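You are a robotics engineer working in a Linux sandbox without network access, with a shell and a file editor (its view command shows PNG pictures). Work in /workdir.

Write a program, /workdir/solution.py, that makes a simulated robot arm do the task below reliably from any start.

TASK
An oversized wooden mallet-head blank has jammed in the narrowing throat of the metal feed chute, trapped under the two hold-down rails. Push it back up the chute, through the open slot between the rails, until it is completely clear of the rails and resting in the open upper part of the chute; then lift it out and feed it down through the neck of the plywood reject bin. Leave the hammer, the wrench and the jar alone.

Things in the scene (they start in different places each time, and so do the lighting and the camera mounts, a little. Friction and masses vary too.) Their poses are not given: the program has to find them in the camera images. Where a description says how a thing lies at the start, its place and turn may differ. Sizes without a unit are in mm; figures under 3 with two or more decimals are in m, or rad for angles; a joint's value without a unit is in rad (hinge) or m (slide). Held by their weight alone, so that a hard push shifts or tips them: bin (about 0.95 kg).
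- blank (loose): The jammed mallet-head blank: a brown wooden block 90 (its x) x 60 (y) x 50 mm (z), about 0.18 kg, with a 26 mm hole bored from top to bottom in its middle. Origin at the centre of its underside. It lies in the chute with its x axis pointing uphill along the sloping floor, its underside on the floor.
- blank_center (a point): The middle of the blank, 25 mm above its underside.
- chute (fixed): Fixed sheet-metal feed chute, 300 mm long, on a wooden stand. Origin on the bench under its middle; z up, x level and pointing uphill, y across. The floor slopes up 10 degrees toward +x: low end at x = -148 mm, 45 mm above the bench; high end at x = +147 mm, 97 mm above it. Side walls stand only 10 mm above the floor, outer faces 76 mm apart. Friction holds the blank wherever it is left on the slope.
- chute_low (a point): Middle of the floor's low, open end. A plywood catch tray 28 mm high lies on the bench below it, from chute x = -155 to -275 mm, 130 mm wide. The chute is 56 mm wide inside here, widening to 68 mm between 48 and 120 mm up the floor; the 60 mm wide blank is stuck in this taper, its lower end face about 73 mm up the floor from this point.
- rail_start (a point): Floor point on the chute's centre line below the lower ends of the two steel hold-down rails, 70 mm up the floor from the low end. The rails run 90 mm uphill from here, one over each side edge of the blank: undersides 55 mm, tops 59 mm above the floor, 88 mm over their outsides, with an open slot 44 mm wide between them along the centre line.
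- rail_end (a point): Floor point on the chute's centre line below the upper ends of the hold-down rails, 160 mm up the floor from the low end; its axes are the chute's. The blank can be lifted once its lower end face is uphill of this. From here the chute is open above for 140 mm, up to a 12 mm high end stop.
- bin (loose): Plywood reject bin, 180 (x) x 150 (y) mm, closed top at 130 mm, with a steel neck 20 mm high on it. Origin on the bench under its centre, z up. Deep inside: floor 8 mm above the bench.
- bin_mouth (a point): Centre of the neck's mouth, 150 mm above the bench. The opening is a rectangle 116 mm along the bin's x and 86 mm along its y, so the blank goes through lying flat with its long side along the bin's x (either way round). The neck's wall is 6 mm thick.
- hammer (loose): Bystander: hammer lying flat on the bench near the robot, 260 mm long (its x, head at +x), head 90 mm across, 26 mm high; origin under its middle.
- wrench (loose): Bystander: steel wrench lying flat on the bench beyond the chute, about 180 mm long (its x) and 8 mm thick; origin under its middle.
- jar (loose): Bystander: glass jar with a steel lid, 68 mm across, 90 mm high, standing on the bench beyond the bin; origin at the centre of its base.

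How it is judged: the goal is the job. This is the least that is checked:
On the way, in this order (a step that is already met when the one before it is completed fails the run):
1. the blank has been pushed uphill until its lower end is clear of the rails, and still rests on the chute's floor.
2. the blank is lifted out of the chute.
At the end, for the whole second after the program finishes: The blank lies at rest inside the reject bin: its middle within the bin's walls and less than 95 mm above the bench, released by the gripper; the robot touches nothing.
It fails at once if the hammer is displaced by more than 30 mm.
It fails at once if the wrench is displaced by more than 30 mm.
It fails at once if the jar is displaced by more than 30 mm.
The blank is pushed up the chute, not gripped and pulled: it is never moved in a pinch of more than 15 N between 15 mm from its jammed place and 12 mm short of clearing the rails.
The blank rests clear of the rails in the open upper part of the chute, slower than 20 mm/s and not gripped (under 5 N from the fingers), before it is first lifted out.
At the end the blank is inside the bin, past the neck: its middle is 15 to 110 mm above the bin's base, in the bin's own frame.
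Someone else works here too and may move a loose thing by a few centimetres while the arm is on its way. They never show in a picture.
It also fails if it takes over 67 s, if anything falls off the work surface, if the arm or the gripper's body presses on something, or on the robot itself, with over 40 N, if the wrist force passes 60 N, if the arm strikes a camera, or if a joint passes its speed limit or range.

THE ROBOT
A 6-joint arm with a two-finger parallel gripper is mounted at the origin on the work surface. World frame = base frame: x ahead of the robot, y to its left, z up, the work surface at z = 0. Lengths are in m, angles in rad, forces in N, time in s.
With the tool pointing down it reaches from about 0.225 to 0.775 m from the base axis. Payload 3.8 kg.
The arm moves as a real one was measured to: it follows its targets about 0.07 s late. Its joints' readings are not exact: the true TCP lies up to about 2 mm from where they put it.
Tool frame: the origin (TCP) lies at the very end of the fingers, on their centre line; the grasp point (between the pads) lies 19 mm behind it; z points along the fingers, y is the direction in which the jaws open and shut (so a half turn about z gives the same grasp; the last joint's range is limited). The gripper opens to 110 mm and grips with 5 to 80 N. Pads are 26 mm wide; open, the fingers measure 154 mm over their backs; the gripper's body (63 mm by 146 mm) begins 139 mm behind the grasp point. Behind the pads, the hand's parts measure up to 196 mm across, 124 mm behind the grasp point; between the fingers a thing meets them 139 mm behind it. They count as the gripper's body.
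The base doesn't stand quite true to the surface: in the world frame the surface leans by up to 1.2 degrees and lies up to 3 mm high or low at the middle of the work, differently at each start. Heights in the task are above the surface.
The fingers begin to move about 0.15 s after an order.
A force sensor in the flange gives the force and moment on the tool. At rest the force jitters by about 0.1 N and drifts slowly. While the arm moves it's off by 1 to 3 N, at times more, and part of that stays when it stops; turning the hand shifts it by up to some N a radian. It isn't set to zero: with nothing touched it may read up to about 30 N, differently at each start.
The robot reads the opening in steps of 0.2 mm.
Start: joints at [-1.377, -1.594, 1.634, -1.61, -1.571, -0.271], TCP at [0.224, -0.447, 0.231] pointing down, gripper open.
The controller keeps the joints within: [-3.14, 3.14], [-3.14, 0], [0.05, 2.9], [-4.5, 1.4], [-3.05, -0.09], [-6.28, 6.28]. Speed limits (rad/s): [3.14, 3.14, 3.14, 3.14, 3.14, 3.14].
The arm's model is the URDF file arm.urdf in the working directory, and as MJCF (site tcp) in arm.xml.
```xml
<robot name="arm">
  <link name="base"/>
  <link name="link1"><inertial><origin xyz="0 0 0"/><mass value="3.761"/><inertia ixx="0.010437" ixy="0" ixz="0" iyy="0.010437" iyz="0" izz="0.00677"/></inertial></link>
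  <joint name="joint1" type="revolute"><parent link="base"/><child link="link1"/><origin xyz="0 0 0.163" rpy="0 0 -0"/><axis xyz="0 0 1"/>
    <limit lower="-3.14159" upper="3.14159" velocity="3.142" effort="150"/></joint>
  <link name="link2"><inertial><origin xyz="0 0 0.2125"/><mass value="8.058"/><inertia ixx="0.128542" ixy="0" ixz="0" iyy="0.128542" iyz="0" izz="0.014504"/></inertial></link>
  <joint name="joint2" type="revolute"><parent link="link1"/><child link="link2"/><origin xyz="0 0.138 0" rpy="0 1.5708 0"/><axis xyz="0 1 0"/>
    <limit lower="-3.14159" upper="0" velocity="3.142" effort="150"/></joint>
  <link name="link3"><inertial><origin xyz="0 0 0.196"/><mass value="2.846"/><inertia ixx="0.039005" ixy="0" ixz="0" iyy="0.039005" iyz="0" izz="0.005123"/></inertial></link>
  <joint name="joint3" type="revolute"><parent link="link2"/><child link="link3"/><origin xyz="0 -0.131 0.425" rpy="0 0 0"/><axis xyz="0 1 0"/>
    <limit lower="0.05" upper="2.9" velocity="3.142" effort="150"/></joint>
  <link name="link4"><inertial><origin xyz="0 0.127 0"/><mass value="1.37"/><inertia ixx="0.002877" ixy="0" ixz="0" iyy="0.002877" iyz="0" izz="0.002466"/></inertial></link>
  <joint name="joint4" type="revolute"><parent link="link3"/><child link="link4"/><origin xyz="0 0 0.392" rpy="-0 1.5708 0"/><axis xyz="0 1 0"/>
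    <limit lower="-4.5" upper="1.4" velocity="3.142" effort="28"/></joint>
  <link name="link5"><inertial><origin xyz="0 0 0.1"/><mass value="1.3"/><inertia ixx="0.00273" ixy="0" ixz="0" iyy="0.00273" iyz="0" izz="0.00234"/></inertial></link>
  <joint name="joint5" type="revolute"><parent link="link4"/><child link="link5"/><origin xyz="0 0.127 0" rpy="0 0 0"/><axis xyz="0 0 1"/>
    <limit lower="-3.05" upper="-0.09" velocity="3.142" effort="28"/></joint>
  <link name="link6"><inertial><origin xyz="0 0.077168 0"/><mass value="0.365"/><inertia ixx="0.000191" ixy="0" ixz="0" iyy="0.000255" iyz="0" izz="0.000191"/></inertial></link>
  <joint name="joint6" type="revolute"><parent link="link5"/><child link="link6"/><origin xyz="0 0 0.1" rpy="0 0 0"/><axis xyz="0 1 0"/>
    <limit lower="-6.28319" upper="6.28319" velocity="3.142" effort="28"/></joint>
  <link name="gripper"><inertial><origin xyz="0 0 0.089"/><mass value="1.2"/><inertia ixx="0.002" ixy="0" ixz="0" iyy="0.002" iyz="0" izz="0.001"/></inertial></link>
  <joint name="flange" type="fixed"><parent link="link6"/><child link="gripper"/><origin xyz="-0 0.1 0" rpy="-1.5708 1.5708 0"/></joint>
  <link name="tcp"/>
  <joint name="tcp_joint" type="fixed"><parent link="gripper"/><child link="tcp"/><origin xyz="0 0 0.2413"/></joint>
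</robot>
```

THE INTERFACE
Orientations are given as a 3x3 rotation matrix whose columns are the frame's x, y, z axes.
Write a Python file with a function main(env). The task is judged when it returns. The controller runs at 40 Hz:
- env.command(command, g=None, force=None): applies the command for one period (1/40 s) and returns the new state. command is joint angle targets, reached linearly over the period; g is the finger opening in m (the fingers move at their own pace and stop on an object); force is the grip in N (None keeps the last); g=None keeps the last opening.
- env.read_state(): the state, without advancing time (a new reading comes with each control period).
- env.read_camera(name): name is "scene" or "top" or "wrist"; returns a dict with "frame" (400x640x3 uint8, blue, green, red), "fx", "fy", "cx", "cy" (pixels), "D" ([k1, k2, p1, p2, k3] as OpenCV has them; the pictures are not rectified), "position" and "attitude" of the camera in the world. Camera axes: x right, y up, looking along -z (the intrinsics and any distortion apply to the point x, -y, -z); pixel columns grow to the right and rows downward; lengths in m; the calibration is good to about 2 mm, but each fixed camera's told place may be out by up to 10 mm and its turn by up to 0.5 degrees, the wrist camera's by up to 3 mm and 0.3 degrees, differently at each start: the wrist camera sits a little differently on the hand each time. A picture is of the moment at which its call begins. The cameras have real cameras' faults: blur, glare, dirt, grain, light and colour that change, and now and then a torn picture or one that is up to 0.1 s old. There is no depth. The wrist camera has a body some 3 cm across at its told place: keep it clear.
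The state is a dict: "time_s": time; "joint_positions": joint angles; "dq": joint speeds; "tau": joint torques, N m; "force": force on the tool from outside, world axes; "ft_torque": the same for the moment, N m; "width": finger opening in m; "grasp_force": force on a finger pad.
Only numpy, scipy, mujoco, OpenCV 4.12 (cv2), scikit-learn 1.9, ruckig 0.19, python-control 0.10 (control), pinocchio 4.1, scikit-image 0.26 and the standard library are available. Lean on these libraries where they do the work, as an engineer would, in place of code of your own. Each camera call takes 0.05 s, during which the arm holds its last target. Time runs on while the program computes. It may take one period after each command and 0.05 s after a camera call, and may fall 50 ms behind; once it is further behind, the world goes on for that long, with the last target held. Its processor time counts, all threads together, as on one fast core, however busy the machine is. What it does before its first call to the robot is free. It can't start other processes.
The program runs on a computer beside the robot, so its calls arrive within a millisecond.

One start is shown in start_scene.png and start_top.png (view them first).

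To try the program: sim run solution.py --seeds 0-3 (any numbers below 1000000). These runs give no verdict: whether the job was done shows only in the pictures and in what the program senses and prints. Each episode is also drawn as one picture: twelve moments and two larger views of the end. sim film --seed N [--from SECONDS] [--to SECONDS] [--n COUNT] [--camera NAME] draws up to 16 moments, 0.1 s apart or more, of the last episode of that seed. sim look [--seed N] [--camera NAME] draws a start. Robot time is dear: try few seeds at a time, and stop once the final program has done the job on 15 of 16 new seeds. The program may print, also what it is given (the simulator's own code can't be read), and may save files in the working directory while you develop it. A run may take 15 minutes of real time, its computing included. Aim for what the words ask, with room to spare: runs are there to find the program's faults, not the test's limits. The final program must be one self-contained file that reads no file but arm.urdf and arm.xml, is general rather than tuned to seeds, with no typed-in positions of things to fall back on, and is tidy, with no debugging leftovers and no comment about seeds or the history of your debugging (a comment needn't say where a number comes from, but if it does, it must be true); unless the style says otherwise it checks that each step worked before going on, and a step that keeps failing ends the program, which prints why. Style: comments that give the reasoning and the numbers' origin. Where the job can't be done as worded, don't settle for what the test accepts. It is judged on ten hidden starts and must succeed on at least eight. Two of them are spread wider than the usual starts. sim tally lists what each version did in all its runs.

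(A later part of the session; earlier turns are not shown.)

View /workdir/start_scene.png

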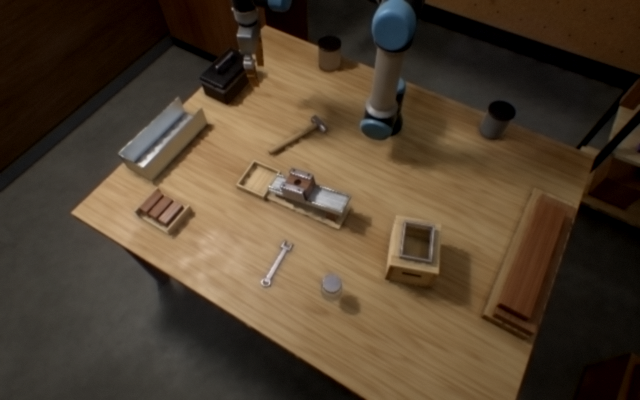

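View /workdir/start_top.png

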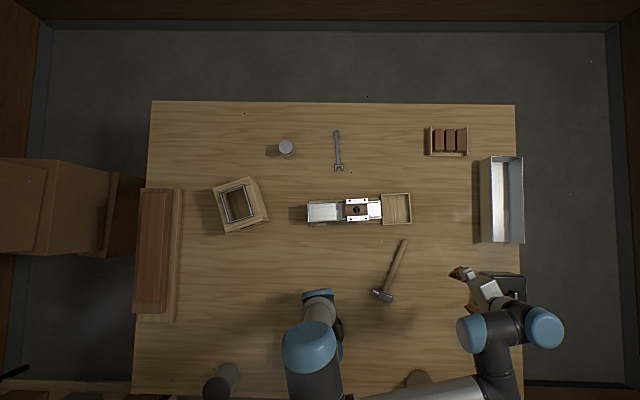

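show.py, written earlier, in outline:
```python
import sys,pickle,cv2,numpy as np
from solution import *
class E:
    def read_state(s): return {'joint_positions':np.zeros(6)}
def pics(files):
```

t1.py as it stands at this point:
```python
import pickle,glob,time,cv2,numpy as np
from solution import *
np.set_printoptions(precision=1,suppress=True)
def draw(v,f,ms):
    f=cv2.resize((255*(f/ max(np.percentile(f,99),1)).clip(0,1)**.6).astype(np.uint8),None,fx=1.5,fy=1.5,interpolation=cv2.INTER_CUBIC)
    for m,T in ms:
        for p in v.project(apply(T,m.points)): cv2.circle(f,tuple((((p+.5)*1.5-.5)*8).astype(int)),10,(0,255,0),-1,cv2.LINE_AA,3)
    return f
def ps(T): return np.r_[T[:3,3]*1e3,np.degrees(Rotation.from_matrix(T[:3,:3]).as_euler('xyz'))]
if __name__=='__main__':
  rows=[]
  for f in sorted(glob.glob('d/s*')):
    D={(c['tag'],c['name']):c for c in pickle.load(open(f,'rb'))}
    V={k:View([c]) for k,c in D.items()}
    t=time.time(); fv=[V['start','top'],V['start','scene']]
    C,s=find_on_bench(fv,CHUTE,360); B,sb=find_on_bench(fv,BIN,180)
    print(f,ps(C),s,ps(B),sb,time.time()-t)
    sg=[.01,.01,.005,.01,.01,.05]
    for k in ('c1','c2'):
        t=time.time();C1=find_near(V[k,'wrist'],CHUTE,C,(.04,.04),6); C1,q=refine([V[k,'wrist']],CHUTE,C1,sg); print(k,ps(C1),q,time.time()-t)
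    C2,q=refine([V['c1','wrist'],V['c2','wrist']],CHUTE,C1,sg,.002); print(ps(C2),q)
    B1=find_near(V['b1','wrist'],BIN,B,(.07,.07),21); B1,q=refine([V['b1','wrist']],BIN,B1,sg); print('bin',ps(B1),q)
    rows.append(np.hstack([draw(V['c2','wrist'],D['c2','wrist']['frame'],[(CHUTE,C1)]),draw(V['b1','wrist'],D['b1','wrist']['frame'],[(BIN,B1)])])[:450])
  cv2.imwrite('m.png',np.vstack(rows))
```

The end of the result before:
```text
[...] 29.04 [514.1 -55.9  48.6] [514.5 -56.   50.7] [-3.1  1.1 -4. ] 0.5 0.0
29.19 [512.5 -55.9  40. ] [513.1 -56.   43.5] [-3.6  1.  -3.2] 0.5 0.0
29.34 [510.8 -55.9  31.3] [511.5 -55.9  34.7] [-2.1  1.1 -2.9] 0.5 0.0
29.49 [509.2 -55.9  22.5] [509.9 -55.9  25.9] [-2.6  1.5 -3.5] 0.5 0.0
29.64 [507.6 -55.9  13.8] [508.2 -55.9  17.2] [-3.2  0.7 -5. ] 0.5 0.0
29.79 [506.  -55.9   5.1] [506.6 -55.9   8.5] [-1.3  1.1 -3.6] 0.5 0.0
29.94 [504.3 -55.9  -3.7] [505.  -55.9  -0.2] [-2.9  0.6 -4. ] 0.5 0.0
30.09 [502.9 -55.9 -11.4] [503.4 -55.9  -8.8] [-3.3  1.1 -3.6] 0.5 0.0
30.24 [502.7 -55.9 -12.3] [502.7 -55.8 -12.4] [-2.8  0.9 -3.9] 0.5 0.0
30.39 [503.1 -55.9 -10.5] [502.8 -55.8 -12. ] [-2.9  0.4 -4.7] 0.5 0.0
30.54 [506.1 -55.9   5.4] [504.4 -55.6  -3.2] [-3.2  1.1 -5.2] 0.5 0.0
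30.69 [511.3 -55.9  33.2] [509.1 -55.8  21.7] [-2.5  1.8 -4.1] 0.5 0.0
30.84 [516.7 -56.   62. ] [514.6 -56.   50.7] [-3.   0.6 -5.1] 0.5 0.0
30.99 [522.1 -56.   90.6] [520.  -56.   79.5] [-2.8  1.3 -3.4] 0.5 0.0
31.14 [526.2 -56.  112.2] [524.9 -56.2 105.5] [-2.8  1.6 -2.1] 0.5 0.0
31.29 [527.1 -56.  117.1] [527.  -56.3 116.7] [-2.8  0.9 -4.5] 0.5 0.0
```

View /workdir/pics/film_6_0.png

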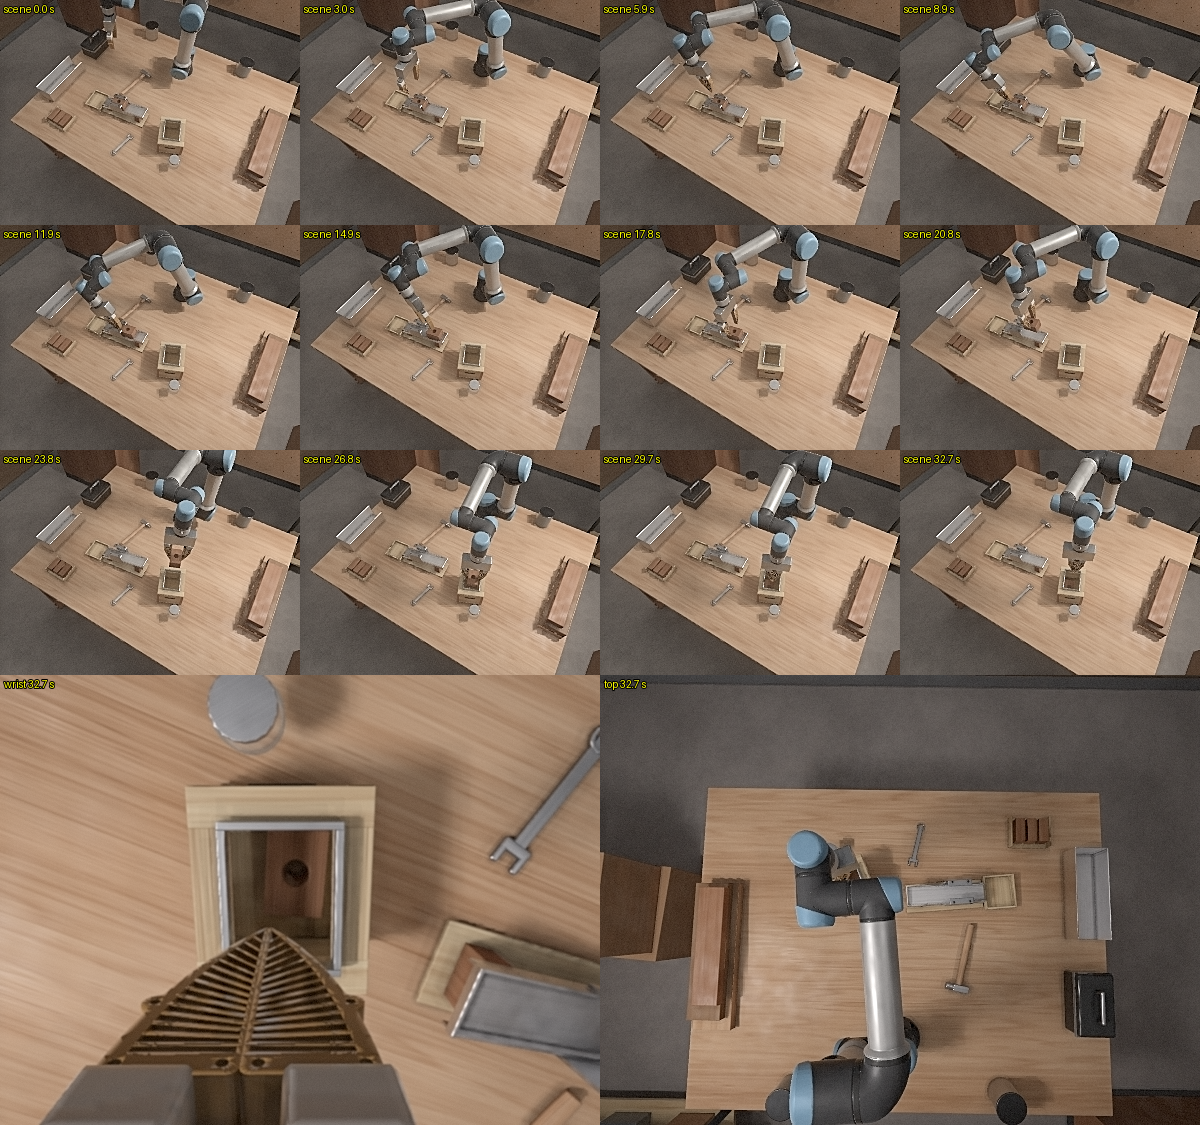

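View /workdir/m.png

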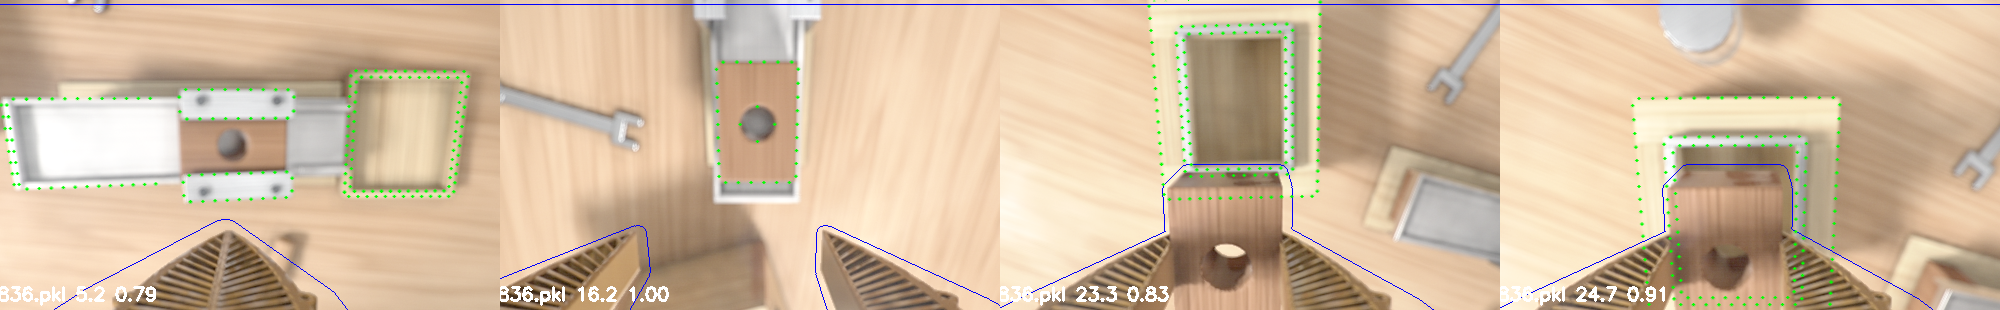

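```bash
cd /workdir; rm r/*; sim run dbg.py --seeds 1-6; python show.py $(ls -tr r/*)
```

View /workdir/m.png

```text
seed 1: ran (32.82 s, 0.95 s of it while the program computed)
  peaks (forces smoothed over 0.04 s; joint_speed as a share of its limit): {'wrist_N': 3.95, 'joint_speed': 0.58}
  printed:
    chute at [4.616e-01 2.530e-02 2.000e-04], yaw 105.3 deg, fit 0.89
    blank's lower end 184.9 mm up the floor, -0.1 mm off centre, fit 0.85
    bin at [ 0.5261  0.3321 -0.0007], yaw 2.2 deg, fit 0.88
    last look: the bin is 0.7 mm from there, fit 0.85
    done after 31.5 s: the blank is in the bin
    r/431380.pkl
seed 2: ran (37.78 s, 1.02 s of it while the program computed)
  peaks (forces smoothed over 0.04 s; joint_speed as a share of its limit): {'wrist_N': 6.31, 'joint_speed': 0.57}; upsets: ['bin was moved 19 mm at 25.6 s']
  printed:
    chute at [0.5228 0.0041 0.    ], yaw 105.9 deg, fit 0.78
    blank's lower end 185.1 mm up the floor, -0.2 mm off centre, fit 0.97
    bin at [0.4665 0.3046 0.0054], yaw 157.5 deg, fit 0.92
    last look: the bin is 0.8 mm from there, fit 0.96
    the blank touched the neck
    bin at [0.4839 0.2952 0.0067], yaw 157.5 deg, fit 0.89
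    last look: the bin is 0.8 mm from there, fit 0.95
    done after 36.5 s: the blank is in the bin
    r/407733.pkl
seed 3: ran (36.23 s, 0.98 s of it while the program computed)
  peaks (forces smoothed over 0.04 s; joint_speed as a share of its limit): {'wrist_N': 3.91, 'joint_speed': 0.57}; upsets: ['bin was moved 25 mm at 23.9 s']
  printed:
    chute at [ 0.5531 -0.1834 -0.0067], yaw 93.4 deg, fit 0.71
    blank's lower end 185.4 mm up the floor, -1.4 mm off centre, fit 0.82
    bin at [0.5564 0.3397 0.003 ], yaw 0.6 deg, fit 0.77
    last look: the bin is 25.2 mm from there, fit 0.75
    bin at [0.5415 0.3611 0.0047], yaw 0.7 deg, fit 0.81
    last look: the bin is 2.3 mm from there, fit 0.93
    done after 34.9 s: the blank is in the bin
    r/415212.pkl
seed 4: ran (32.86 s, 0.91 s of it while the program computed)
  peaks (forces smoothed over 0.04 s; joint_speed as a share of its limit): {'wrist_N': 3.34, 'joint_speed': 0.57}
  printed:
    chute at [ 0.5419 -0.1923  0.0029], yaw 75.5 deg, fit 0.68
    blank's lower end 185.2 mm up the floor, 0.3 mm off centre, fit 0.76
    bin at [0.5717 0.3732 0.0013], yaw 178.6 deg, fit 0.97
    last look: the bin is 0.5 mm from there, fit 0.97
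    done after 31.6 s: the blank is in the bin
    r/443193.pkl
seed 5: ran (32.91 s, 0.93 s of it while the program computed)
  peaks (forces smoothed over 0.04 s; joint_speed as a share of its limit): {'wrist_N': 3.65, 'joint_speed': 0.57}
  printed:
    chute at [ 0.6145 -0.222  -0.0033], yaw 82.7 deg, fit 0.85
    blank's lower end 186.9 mm up the floor, -0.3 mm off centre, fit 0.91
    bin at [0.4234 0.2253 0.0048], yaw 164.1 deg, fit 0.81
    last look: the bin is 1.4 mm from there, fit 0.84
    done after 31.6 s: the blank is in the bin
    r/417197.pkl
seed 6: ran (32.78 s, 0.91 s of it while the program computed)
  peaks (forces smoothed over 0.04 s; joint_speed as a share of its limit): {'wrist_N': 3.72, 'joint_speed': 0.57}
  printed:
    chute at [ 0.5298 -0.1209  0.002 ], yaw 85.6 deg, fit 0.75
    blank's lower end 185.3 mm up the floor, -0.1 mm off centre, fit 1.00
    bin at [0.4959 0.3299 0.0047], yaw 19.9 deg, fit 0.87
    last look: the bin is 0.8 mm from there, fit 0.92
    done after 31.5 s: the blank is in the bin
    r/424492.pkl
seed 1 drawn, picture: /workdir/pics/film_12_1.png
seed 2 drawn, picture: /workdir/pics/film_12_2.png
seed 3 drawn, picture: /workdir/pics/film_12_3.png
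seed 4 drawn, picture: /workdir/pics/film_12_4.png
seed 5 drawn, picture: /workdir/pics/film_12_5.png
seed 6 drawn, picture: /workdir/pics/film_12_6.png
6 run
```

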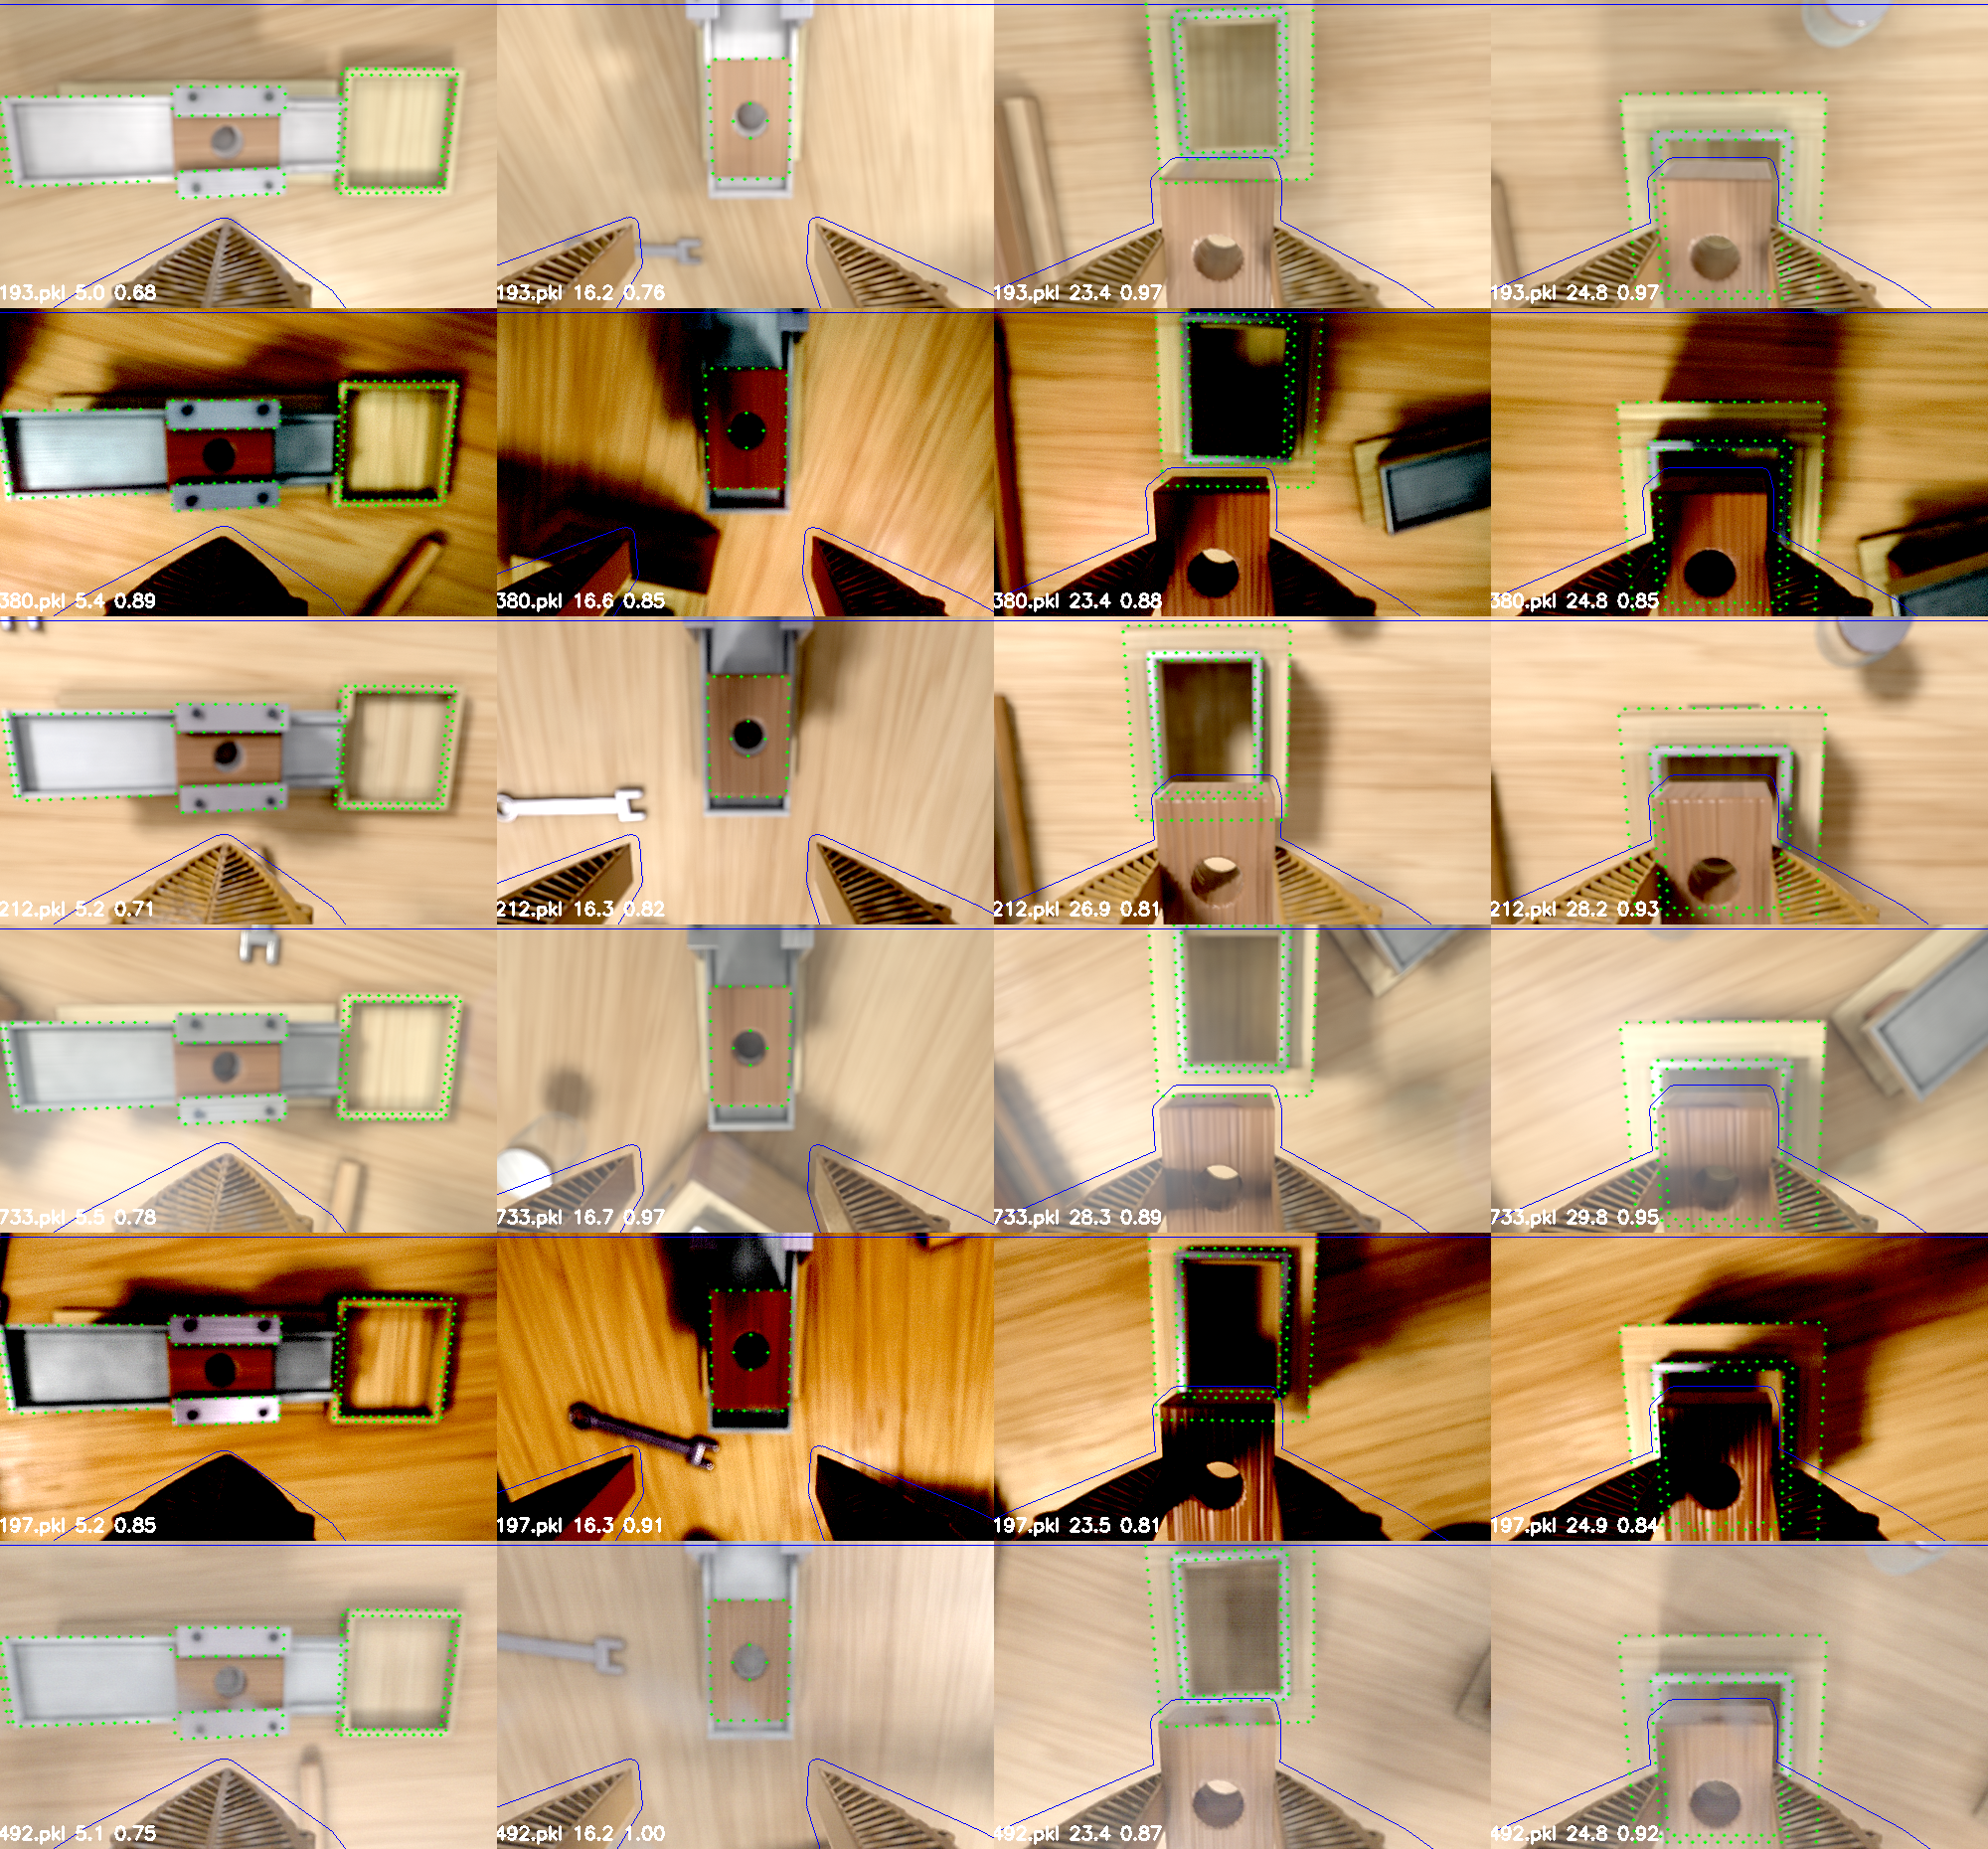

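```bash
cd /workdir; python show.py t r/407733.pkl 24.9 27.3 2; cat > t3.py <<'E'
from show import *
import glob
from t1 import ps
for f in sorted(glob.glob('r/*')):
    log,shots,fits=pickle.load(open(f,'rb')); print(f,ps(fits[1]['T']),fits[1]['mount']*1e3,round(fits[1]['fit'],2))
    for x in fits[:2]:
        v=View(shots[x['shot']-2:x['shot']+1]); v.usable=x['usable']
        for z in (-6,0,6):
            g=shifted(level(fits[1]['T']),(0,0,z*MM)); T,q,_=refine([v],CHUTE,find_near(v,CHUTE,g,(.03,.03),4.5),ON_BENCH); print('   ',z,ps(T),round(q,2))
    x=fits[3]; v=View(shots[x['shot']-2:x['shot']+1],fits[1]['mount']); tool=A.forward(log[x['i']-1][1]['joint_positions'])
    T,q,_=refine([v],BLANK,find_near(v,BLANK,tool@frame((0,0,.025),(np.pi,0,0)),(.01,.01),3),(.01,.01,.01,.01,.01,.02)); print('  in hand',(np.linalg.inv(tool)@T)[:3,3]*1e3,q)
E
python t3.py
```

```bash
cd /workdir; sim film --seed 2 --from 25.0 --to 27.2 --n 12 --camera wrist
```

```text
[-2.1 -1.2 -1. ]
25.00 [474.6 -28.7  76.5] [474.6 -28.6  76.3] [0. 0. 0.] 58.3 25.0
25.05 [474.6 -28.7  76.5] [474.6 -28.6  76.3] [-0.5  0.1 -0.1] 58.3 25.0
25.10 [474.6 -28.7  76.5] [474.6 -28.6  76.3] [-0.2 -0.2  0.1] 58.3 25.0
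25.15 [474.6 -28.7  76.5] [474.6 -28.6  76.3] [-0.2 -0.  -0.3] 58.3 25.0
25.20 [474.6 -28.7  76.5] [474.6 -28.6  76.3] [-0.2  0.1 -0.1] 58.3 25.0
25.25 [474.6 -28.7  76.4] [474.6 -28.6  76.3] [-0.3  0.1 -0.2] 58.3 25.0
25.30 [474.5 -28.7  75.6] [474.6 -28.6  76.2] [-0.  -0.  -0.2] 58.3 25.0
25.35 [474.2 -28.7  74.2] [474.5 -28.7  75.5] [-0.5  0.7 -0.1] 58.3 25.0
25.40 [473.9 -28.7  72.7] [474.2 -28.7  74.3] [ 0.   0.1 -0.1] 58.3 25.0
25.45 [473.7 -28.7  71.3] [473.9 -28.6  72.8] [-0.1  0.6 -0.9] 58.3 25.0
25.50 [473.4 -28.7  69.8] [473.7 -28.6  71.3] [0.1 0.8 0.6] 58.3 25.0
25.55 [473.1 -28.7  68.3] [473.4 -28.6  69.8] [-0.4  0.   0.4] 58.3 25.0
25.60 [472.9 -28.7  66.9] [473.1 -28.6  68.4] [-0.7  0.3  0.6] 58.3 25.0
25.65 [472.6 -28.7  65.4] [472.9 -28.6  66.9] [-0.1 -0.3  0.3] 58.3 25.0
25.70 [472.3 -28.7  63.9] [472.6 -28.6  65.4] [-0.3  0.4  0.3] 58.3 25.0
25.75 [472.  -28.7  62.5] [472.3 -28.6  63.9] [-0.4 -0.4  0.5] 58.3 25.0
25.80 [471.8 -28.7  61. ] [472.  -28.6  62.5] [ 0.2 -0.3 -0. ] 58.3 25.0
25.85 [471.5 -28.7  59.5] [471.8 -28.6  61. ] [-0.3 -0.1 -0.1] 58.3 25.0
25.90 [471.2 -28.7  58.1] [471.5 -28.6  59.6] [-0.9 -0.5 -0.2] 58.3 25.0
25.95 [471.  -28.7  56.6] [471.2 -28.5  58.1] [-0.2 -0.3  0. ] 58.3 25.0
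26.00 [470.7 -28.7  55.1] [471.  -28.5  56.6] [ 0.  -0.7  0.4] 58.3 25.0
26.05 [470.4 -28.7  53.7] [470.7 -28.5  55.2] [ 0.  -0.3  0. ] 58.3 25.0
26.10 [470.1 -28.7  52.2] [470.4 -28.5  53.7] [-0.8 -0.2  0.3] 58.3 25.0
26.15 [469.9 -28.7  50.7] [470.1 -28.5  52.2] [-0.5  0.3 -0.2] 58.3 25.0
26.20 [469.6 -28.7  49.3] [469.9 -28.5  50.8] [-0.3  0.5  0.3] 58.3 25.0
26.25 [469.3 -28.7  47.8] [469.6 -28.7  49.4] [-0.6  0.4  4.4] 58.3 25.0
26.30 [469.1 -28.7  46.3] [469.3 -28.9  48.3] [-0.5 -0.4  7.9] 58.3 25.0
26.35 [469.3 -28.9  48.3] [469.1 -29.1  47.8] [ 0.  -1.   7.7] 58.3 25.1
26.40 [469.4 -28.9  48.7] [469.4 -29.1  48.4] [1.5 1.3 5.5] 58.3 25.0
26.45 [469.7 -28.9  50.2] [469.6 -29.   48.9] [0.7 0.5 3.2] 58.3 25.0
26.50 [470.3 -29.   53.4] [469.8 -28.8  50.1] [ 0.2  0.4 -0.4] 58.3 25.0
26.55 [471.3 -29.   59. ] [470.1 -28.6  52.7] [-1.9  0.7 -3.3] 58.3 25.0
26.60 [472.8 -29.   66.8] [471.  -28.5  57.7] [-0.5  0.1 -3.2] 58.3 25.0
26.65 [474.5 -29.1  76.3] [472.4 -28.6  65. ] [-0.1 -0.3 -2.3] 58.3 25.0
26.70 [476.4 -29.2  86.6] [474.1 -28.8  74.1] [ 0.1 -0.  -3. ] 58.3 25.0
26.75 [478.3 -29.2  97.1] [476.  -28.9  84.3] [-0.7  0.  -0.7] 58.3 25.0
26.80 [480.2 -29.3 107.1] [477.9 -29.1  94.9] [-0.4  0.4  0.4] 58.3 25.0
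26.85 [481.8 -29.3 115.8] [479.8 -29.3 105. ] [-1.2  0.5  0.1] 58.3 25.0
26.90 [483.  -29.4 122.6] [481.5 -29.4 114. ] [-0.4 -0.2 -0. ] 58.3 25.0
26.95 [483.9 -29.4 127. ] [482.8 -29.5 121.2] [-0.3  0.5 -0. ] 58.3 25.0
27.00 [484.3 -29.4 129.2] [483.7 -29.6 126.1] [ 0.7  0.6 -0.4] 58.3 25.0
27.05 [484.4 -29.4 130.1] [484.2 -29.6 128.8] [-0.4 -0.3 -0.2] 58.3 25.0
27.10 [484.4 -29.4 130.2] [484.4 -29.5 129.9] [ 0.1 -0.1 -0.7] 58.3 25.0
27.15 [484.4 -29.4 130.2] [484.4 -29.4 130.1] [-0.5  0.  -1.3] 58.3 25.0
27.20 [484.4 -29.4 130.2] [484.4 -29.4 130. ] [-0.5 -0.  -1.5] 58.3 25.0
27.25 [484.7 -29.1 130.3] [484.4 -29.3 130. ] [-0.5 -0.3 -1.2] 58.3 25.0
27.30 [485.6 -28.1 130.6] [484.7 -29.  130. ] [-0.6 -0.6 -1. ] 58.3 25.0
r/407733.pkl [522.8   4.1   0.   -0.2  -0.5 105.9] [-2.1 -1.2 -1. ] 0.78
    -6 [518.6  10.4  -3.3  -0.1  -0.2 105.9] 0.79
    0 [520.3   5.2   2.7  -0.2  -0.5 106. ] 0.8
    6 [520.3   5.1   3.2  -0.2  -0.5 106. ] 0.77
    -6 [522.    0.9  -1.5  -0.1  -0.2 105.9] 0.71
    0 [522.1   1.1  -0.8  -0.2  -0.3 105.9] 0.73
    6 [522.2   0.9  -0.   -0.2  -0.3 105.9] 0.69
  in hand [-0.8 -0.1 23.9] 0.9411764705882353
r/415212.pkl [ 553.1 -183.4   -6.7    0.1   -0.    93.4] [-1.6 -0.1 -0.5] 0.71
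    -6 [ 553.5 -188.8   -2.4   -0.4    0.1   92.7] 0.64
    0 [ 553.6 -188.7    0.7   -0.5   -0.2   92.7] 0.67
    6 [ 553.7 -188.8    1.8   -0.5   -0.3   92.6] 0.69
    -6 [ 555.4 -189.9   -0.1   -0.3   -0.    92.7] 0.77
    0 [ 555.5 -189.9    0.1   -0.4    0.    92.7] 0.77
    6 [ 555.5 -190.     0.4   -0.4   -0.    92.7] 0.7
  in hand [ 1.6  1.  22.7] 0.8529411764705882
r/417197.pkl [ 614.5 -222.    -3.3   -0.3   -0.4   82.7] [-2.4  3.1  0.6] 0.85
    -6 [ 611.7 -225.1   -6.8   -0.6   -0.1   82.7] 0.78
    0 [ 611.7 -224.8   -2.8   -0.6   -0.4   82.6] 0.82
    6 [ 611.8 -225.3    2.5   -0.3   -0.6   82.7] 0.85
    -6 [ 616.9 -224.8   -3.9    0.    -0.3   82.7] 0.89
    0 [ 617.4 -227.8    0.6   -0.2    0.2   82.8] 0.83
    6 [ 618.9 -226.3    5.8   -0.4    0.1   83.3] 0.85
  in hand [-0.4  0.7 28.3] 0.7058823529411765
r/424492.pkl [ 529.8 -120.9    2.     0.2   -0.3   85.6] [-1.5  0.3  0.3] 0.75
    -6 [ 528.6 -120.6   -0.2    0.    -0.1   85.5] 0.86
    0 [ 528.5 -120.7    1.1    0.1   -0.1   85.5] 0.84
    6 [ 527.7 -125.9    4.3    0.2   -0.2   85.6] 0.92
    -6 [ 529.7 -125.5    0.1    0.1   -1.    85.6] 0.72
    0 [ 529.7 -128.1    3.9    0.3   -0.3   85.6] 0.79
    6 [ 529.7 -128.     4.1    0.3   -0.3   85.7] 0.78
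  in hand [ 1.4 -0.1 25.1] 0.9117647058823529
r/431380.pkl [461.6  25.3   0.2   0.3   0.3 105.3] [ 1.  -0.7  0.1] 0.89
    -6 [463.9  27.6  -1.9  -0.7   0.  106.5] 0.84
    0 [462.7  26.6   0.2   0.1   0.2 105.3] 0.89
    6 [462.2  26.8   3.3   0.2  -0.2 105.4] 0.9
    -6 [460.2  26.2   1.1   0.5   0.2 105.4] 0.9
    0 [460.3  26.6   2.8   0.5  -0.  105.4] 0.89
    6 [460.3  26.6   3.1   0.4  -0.1 105.4] 0.9
  in hand [ 0.5  0.  24.5] 0.8529411764705882
r/443193.pkl [ 541.9 -192.3    2.9    0.2   -1.3   75.5] [-1.5  0.7  0.1] 0.68
    -6 [ 541.  -192.3   -2.8    0.    -0.6   76.3] 0.65
    0 [ 540.6 -192.9    2.8    0.1    0.1   75.4] 0.66
    6 [ 540.6 -193.     3.3    0.1    0.2   75.5] 0.68
    -6 [ 542.4 -195.4   -2.3    0.    -0.7   75.6] 0.55
    0 [ 542.1 -196.8    6.5   -0.1   -0.5   75.7] 0.68
    6 [ 542.1 -196.8    6.8   -0.1   -0.5   75.7] 0.66
  in hand [-0.2  0.5 30.1] 0.9705882352941176
```

```text
picture: /workdir/pics/part_0_2.png
```

View /workdir/pics/part_0_2.png

```bash
cd /workdir; cat > t4.py <<'E'
from show import *
import glob
from t1 import ps
def dots(xs,ys,r,z): return [s for x in xs for y in ys for s in [((x-2,y+r,z),(x+2,y+r,z)),((x-2,y-r,z),(x+2,y-r,z))]+ends(x-r,x+r,y-2,y+2,z)]
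BOLTS=dots((85,145),(35,-35),4,60)
M={'cur':CHUTE,'notray':Edges((FLOOR,RAILS+TROUGH)),'bolts':Edges((FLOOR,RAILS+TROUGH+BOLTS)),
'bolts1':Edges((FLOOR,RAILS+sides(180,300,38,10)+[((304,-38,12),(304,38,12))]+BOLTS)),
'tray8':Edges((FLOOR,RAILS+TROUGH+BOLTS),(frame(),rectangle(-275,-155,65,28)+rectangle(-267,-163,57,28))),
'rails':Edges((FLOOR,RAILS+sides(180,300,38,10)+BOLTS)),}
for f in sorted(glob.glob('r/*')):
    log,shots,fits=pickle.load(open(f,'rb')); print(f)
    V=[]
    for x in fits[:2]:
        v=View(shots[x['shot']-2:x['shot']+1]); v.usable=x['usable']; V.append(v)
    for k,m in M.items():
        R=[]
        for z in (-6,0,6):
            g=shifted(level(fits[1]['T']),(0,0,z*MM)); g=find_near(V[1],m,g,(.03,.03),4.5)
            T,q,mt=refine(V,m,g,ON_BENCH,.0025); R.append(np.r_[(np.linalg.inv(fits[1]['T']@FLOOR)@T@FLOOR@[.15,0,0,1])[:3]*1e3-[150,0,0],q*100])
        print(f'  {k:8}',*R)
E
python t4.py
```

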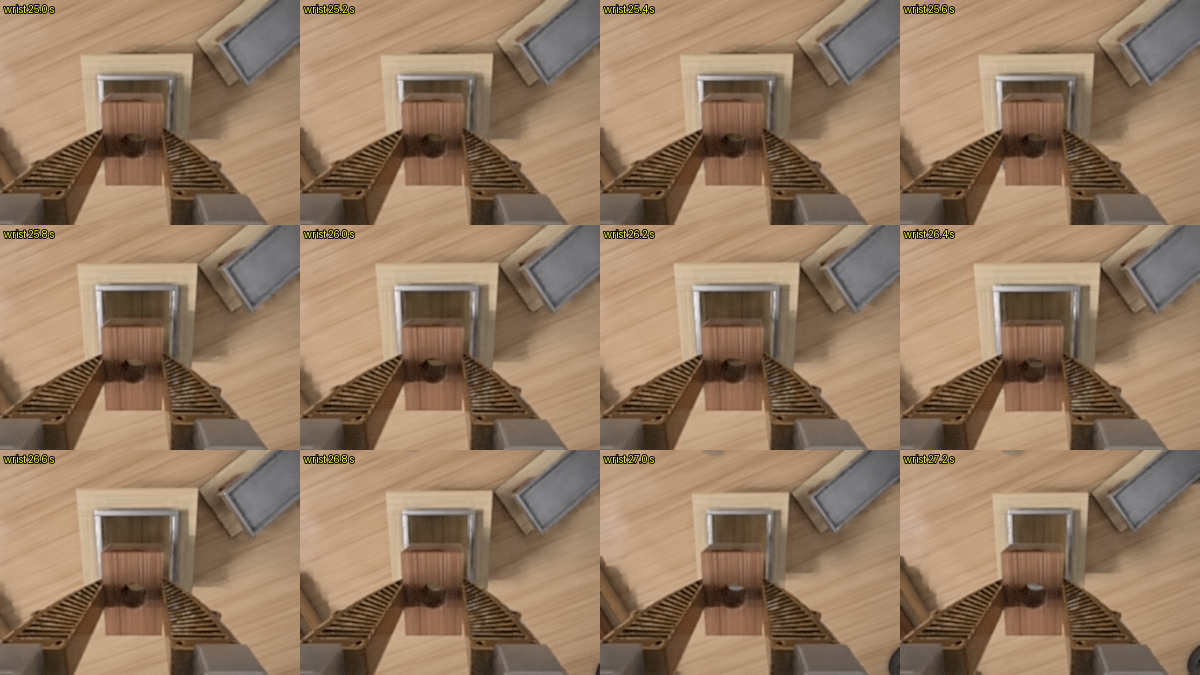

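```text
r/407733.pkl
  cur      [-0.5  0.3 -3.1 78.3] [-0.2  0.1 -0.8 78.6] [ 0.  -0.1  1.  76.5]
  notray   [-1.   0.7 -2.8 85.1] [-0.9  0.5 -1.1 83.9] [ 0.2 -0.2  1.4 85.1]
  bolts    [-1.3  0.4 -2.3 77.5] [-1.1  0.4 -0.6 77.5] [-0.3 -0.1  1.6 78.5]
  bolts1   [-2.9  0.1 -4.8 83.2] [-0.1 -0.4  0.4 86.4] [ 0.1 -0.5  2.1 83.2]
  tray8    [-0.3 -0.3 -1.5 77.9] [ 0.  -0.5  0.4 82.7] [ 0.3 -0.5  1.7 82.4]
  rails    [-1.6  0.1 -3.  83.3] [-1.3  0.1 -1.2 84.5] [-1.1  0.1  0.5 85.7]
r/415212.pkl
  cur      [-3.9 -1.1  6.4 70.6] [-3.8 -1.2  7.8 71.5] [-3.6 -1.2  9.1 69.4]
  notray   [-4.  -0.7  6.2 76.8] [-3.8 -0.7  7.7 79.2] [-3.8 -0.7  9.4 78. ]
  bolts    [-4.3 -0.4  6.1 78.5] [-4.2 -0.5  7.7 77. ] [-4.1 -0.7  9.5 80. ]
  bolts1   [-6.6 -0.2  2.2 76.1] [-3.9 -0.8  8.1 83.7] [-3.8 -0.8  9.7 83.2]
  tray8    [-4.  -1.4  6.7 78.9] [-3.8 -1.4  8.  80.2] [-3.5 -1.5  9.8 78.8]
  rails    [-4.3 -0.3  6.3 77.4] [-4.  -0.4  8.1 79.8] [-3.8 -0.3 10.1 82.1]
r/417197.pkl
  cur      [-3.  -3.1 -2.6 79.9] [-3.  -3.3 -0.6 80.9] [-2.7 -4.3  5.8 75. ]
  notray   [-2.3 -1.8 -1.2 78. ] [-1.6 -1.4  1.9 78. ] [-1.6 -1.7  3.5 75.6]
  bolts    [-2.2 -1.  -0.6 73. ] [-1.8 -1.7  1.9 74.5] [-3.1 -2.9  5.1 78. ]
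  bolts1   [-3.9 -2.2 -5.3 77.2] [-2.2 -2.1  2.3 81. ] [-11.2  -2.5   7.6  77.2]
  tray8    [-3.  -2.8 -1.7 76.9] [-2.8 -3.2  1.6 82.9] [-2.8 -4.3  4.7 78.9]
  rails    [-0.9 -0.3  1.6 90.5] [-2.3 -2.   0.9 81.5] [-3.  -2.7  5.2 85.1]
r/424492.pkl
  cur      [-2.9 -1.6 -2.4 75.4] [-4.7 -0.5  2.  85.6] [-4.4 -0.4  3.3 82.9]
  notray   [-5.3 -0.4  1.5 80.4] [-5.1 -0.4  3.1 84.5] [-5.  -0.3  4.8 82.7]
  bolts    [-5.3 -0.4  1.6 83. ] [-5.1 -0.4  3.1 78. ] [-5.  -0.4  4.8 81. ]
  bolts1   [-5.5 -0.1  1.5 87.5] [-5.3 -0.2  3.1 87. ] [-5.2 -0.2  4.6 83.7]
  tray8    [-4.6 -0.4  0.1 81.4] [-4.2 -0.8  2.8 84.4] [-4.  -0.8  4.1 85. ]
  rails    [-5.3 -0.4  1.8 85.7] [-4.9 -0.3  3.6 83.9] [-4.6 -0.3  5.3 85.1]
r/431380.pkl
  cur      [-0.2  0.  -1.  89.7] [ 0.7  0.1  2.2 90.3] [ 0.9  0.1  3.5 91.3]
  notray   [-0.1  0.1 -1.2 90.5] [ 0.3  0.3  1.3 94.6] [ 1.   0.   3.3 92.9]
  bolts    [-0.3  0.  -0.6 92. ] [ 0.3  0.2  2.1 92.5] [ 0.6  0.1  3.8 92.5]
  bolts1   [-1.7 -1.2 -4.6 83.7] [ 0.6  0.1  2.4 96.7] [ 0.7  0.2  4.  99.5]
  tray8    [-0.3  0.4  0.2 90.2] [ 0.2  0.6  2.8 90.8] [ 0.5  0.5  4.5 90.8]
  rails    [ 0.3  0.   0.6 97. ] [ 0.6  0.2  2.5 97. ] [ 0.8  0.2  4.3 98.2]
r/443193.pkl
  cur      [ 0.1 -0.1 -2.4 63. ] [ 0.3 -0.1 -1.1 64.8] [-1.6  0.8  4.3 66.8]
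  notray   [-3.1  0.7  0.5 71.4] [-2.   0.8  3.2 75. ] [-1.9  0.7  4.7 72.6]
  bolts    [-3.2  0.5  0.  71.5] [-2.   0.8  3.  74. ] [-1.9  0.7  4.5 73. ]
  bolts1   [-3.5 -0.  -0.9 77.2] [-3.5  0.1  1.  79.3] [-3.4 -0.   2.6 79.9]
  tray8    [-2.6 -1.2 -4.1 67.7] [-1.5  1.   3.5 78. ] [-1.3  1.   4.7 77.7]
  rails    [-3.1  0.6  0.3 78. ] [-2.8  0.7  2.  81. ] [-2.4  0.7  4.1 77.4]
```

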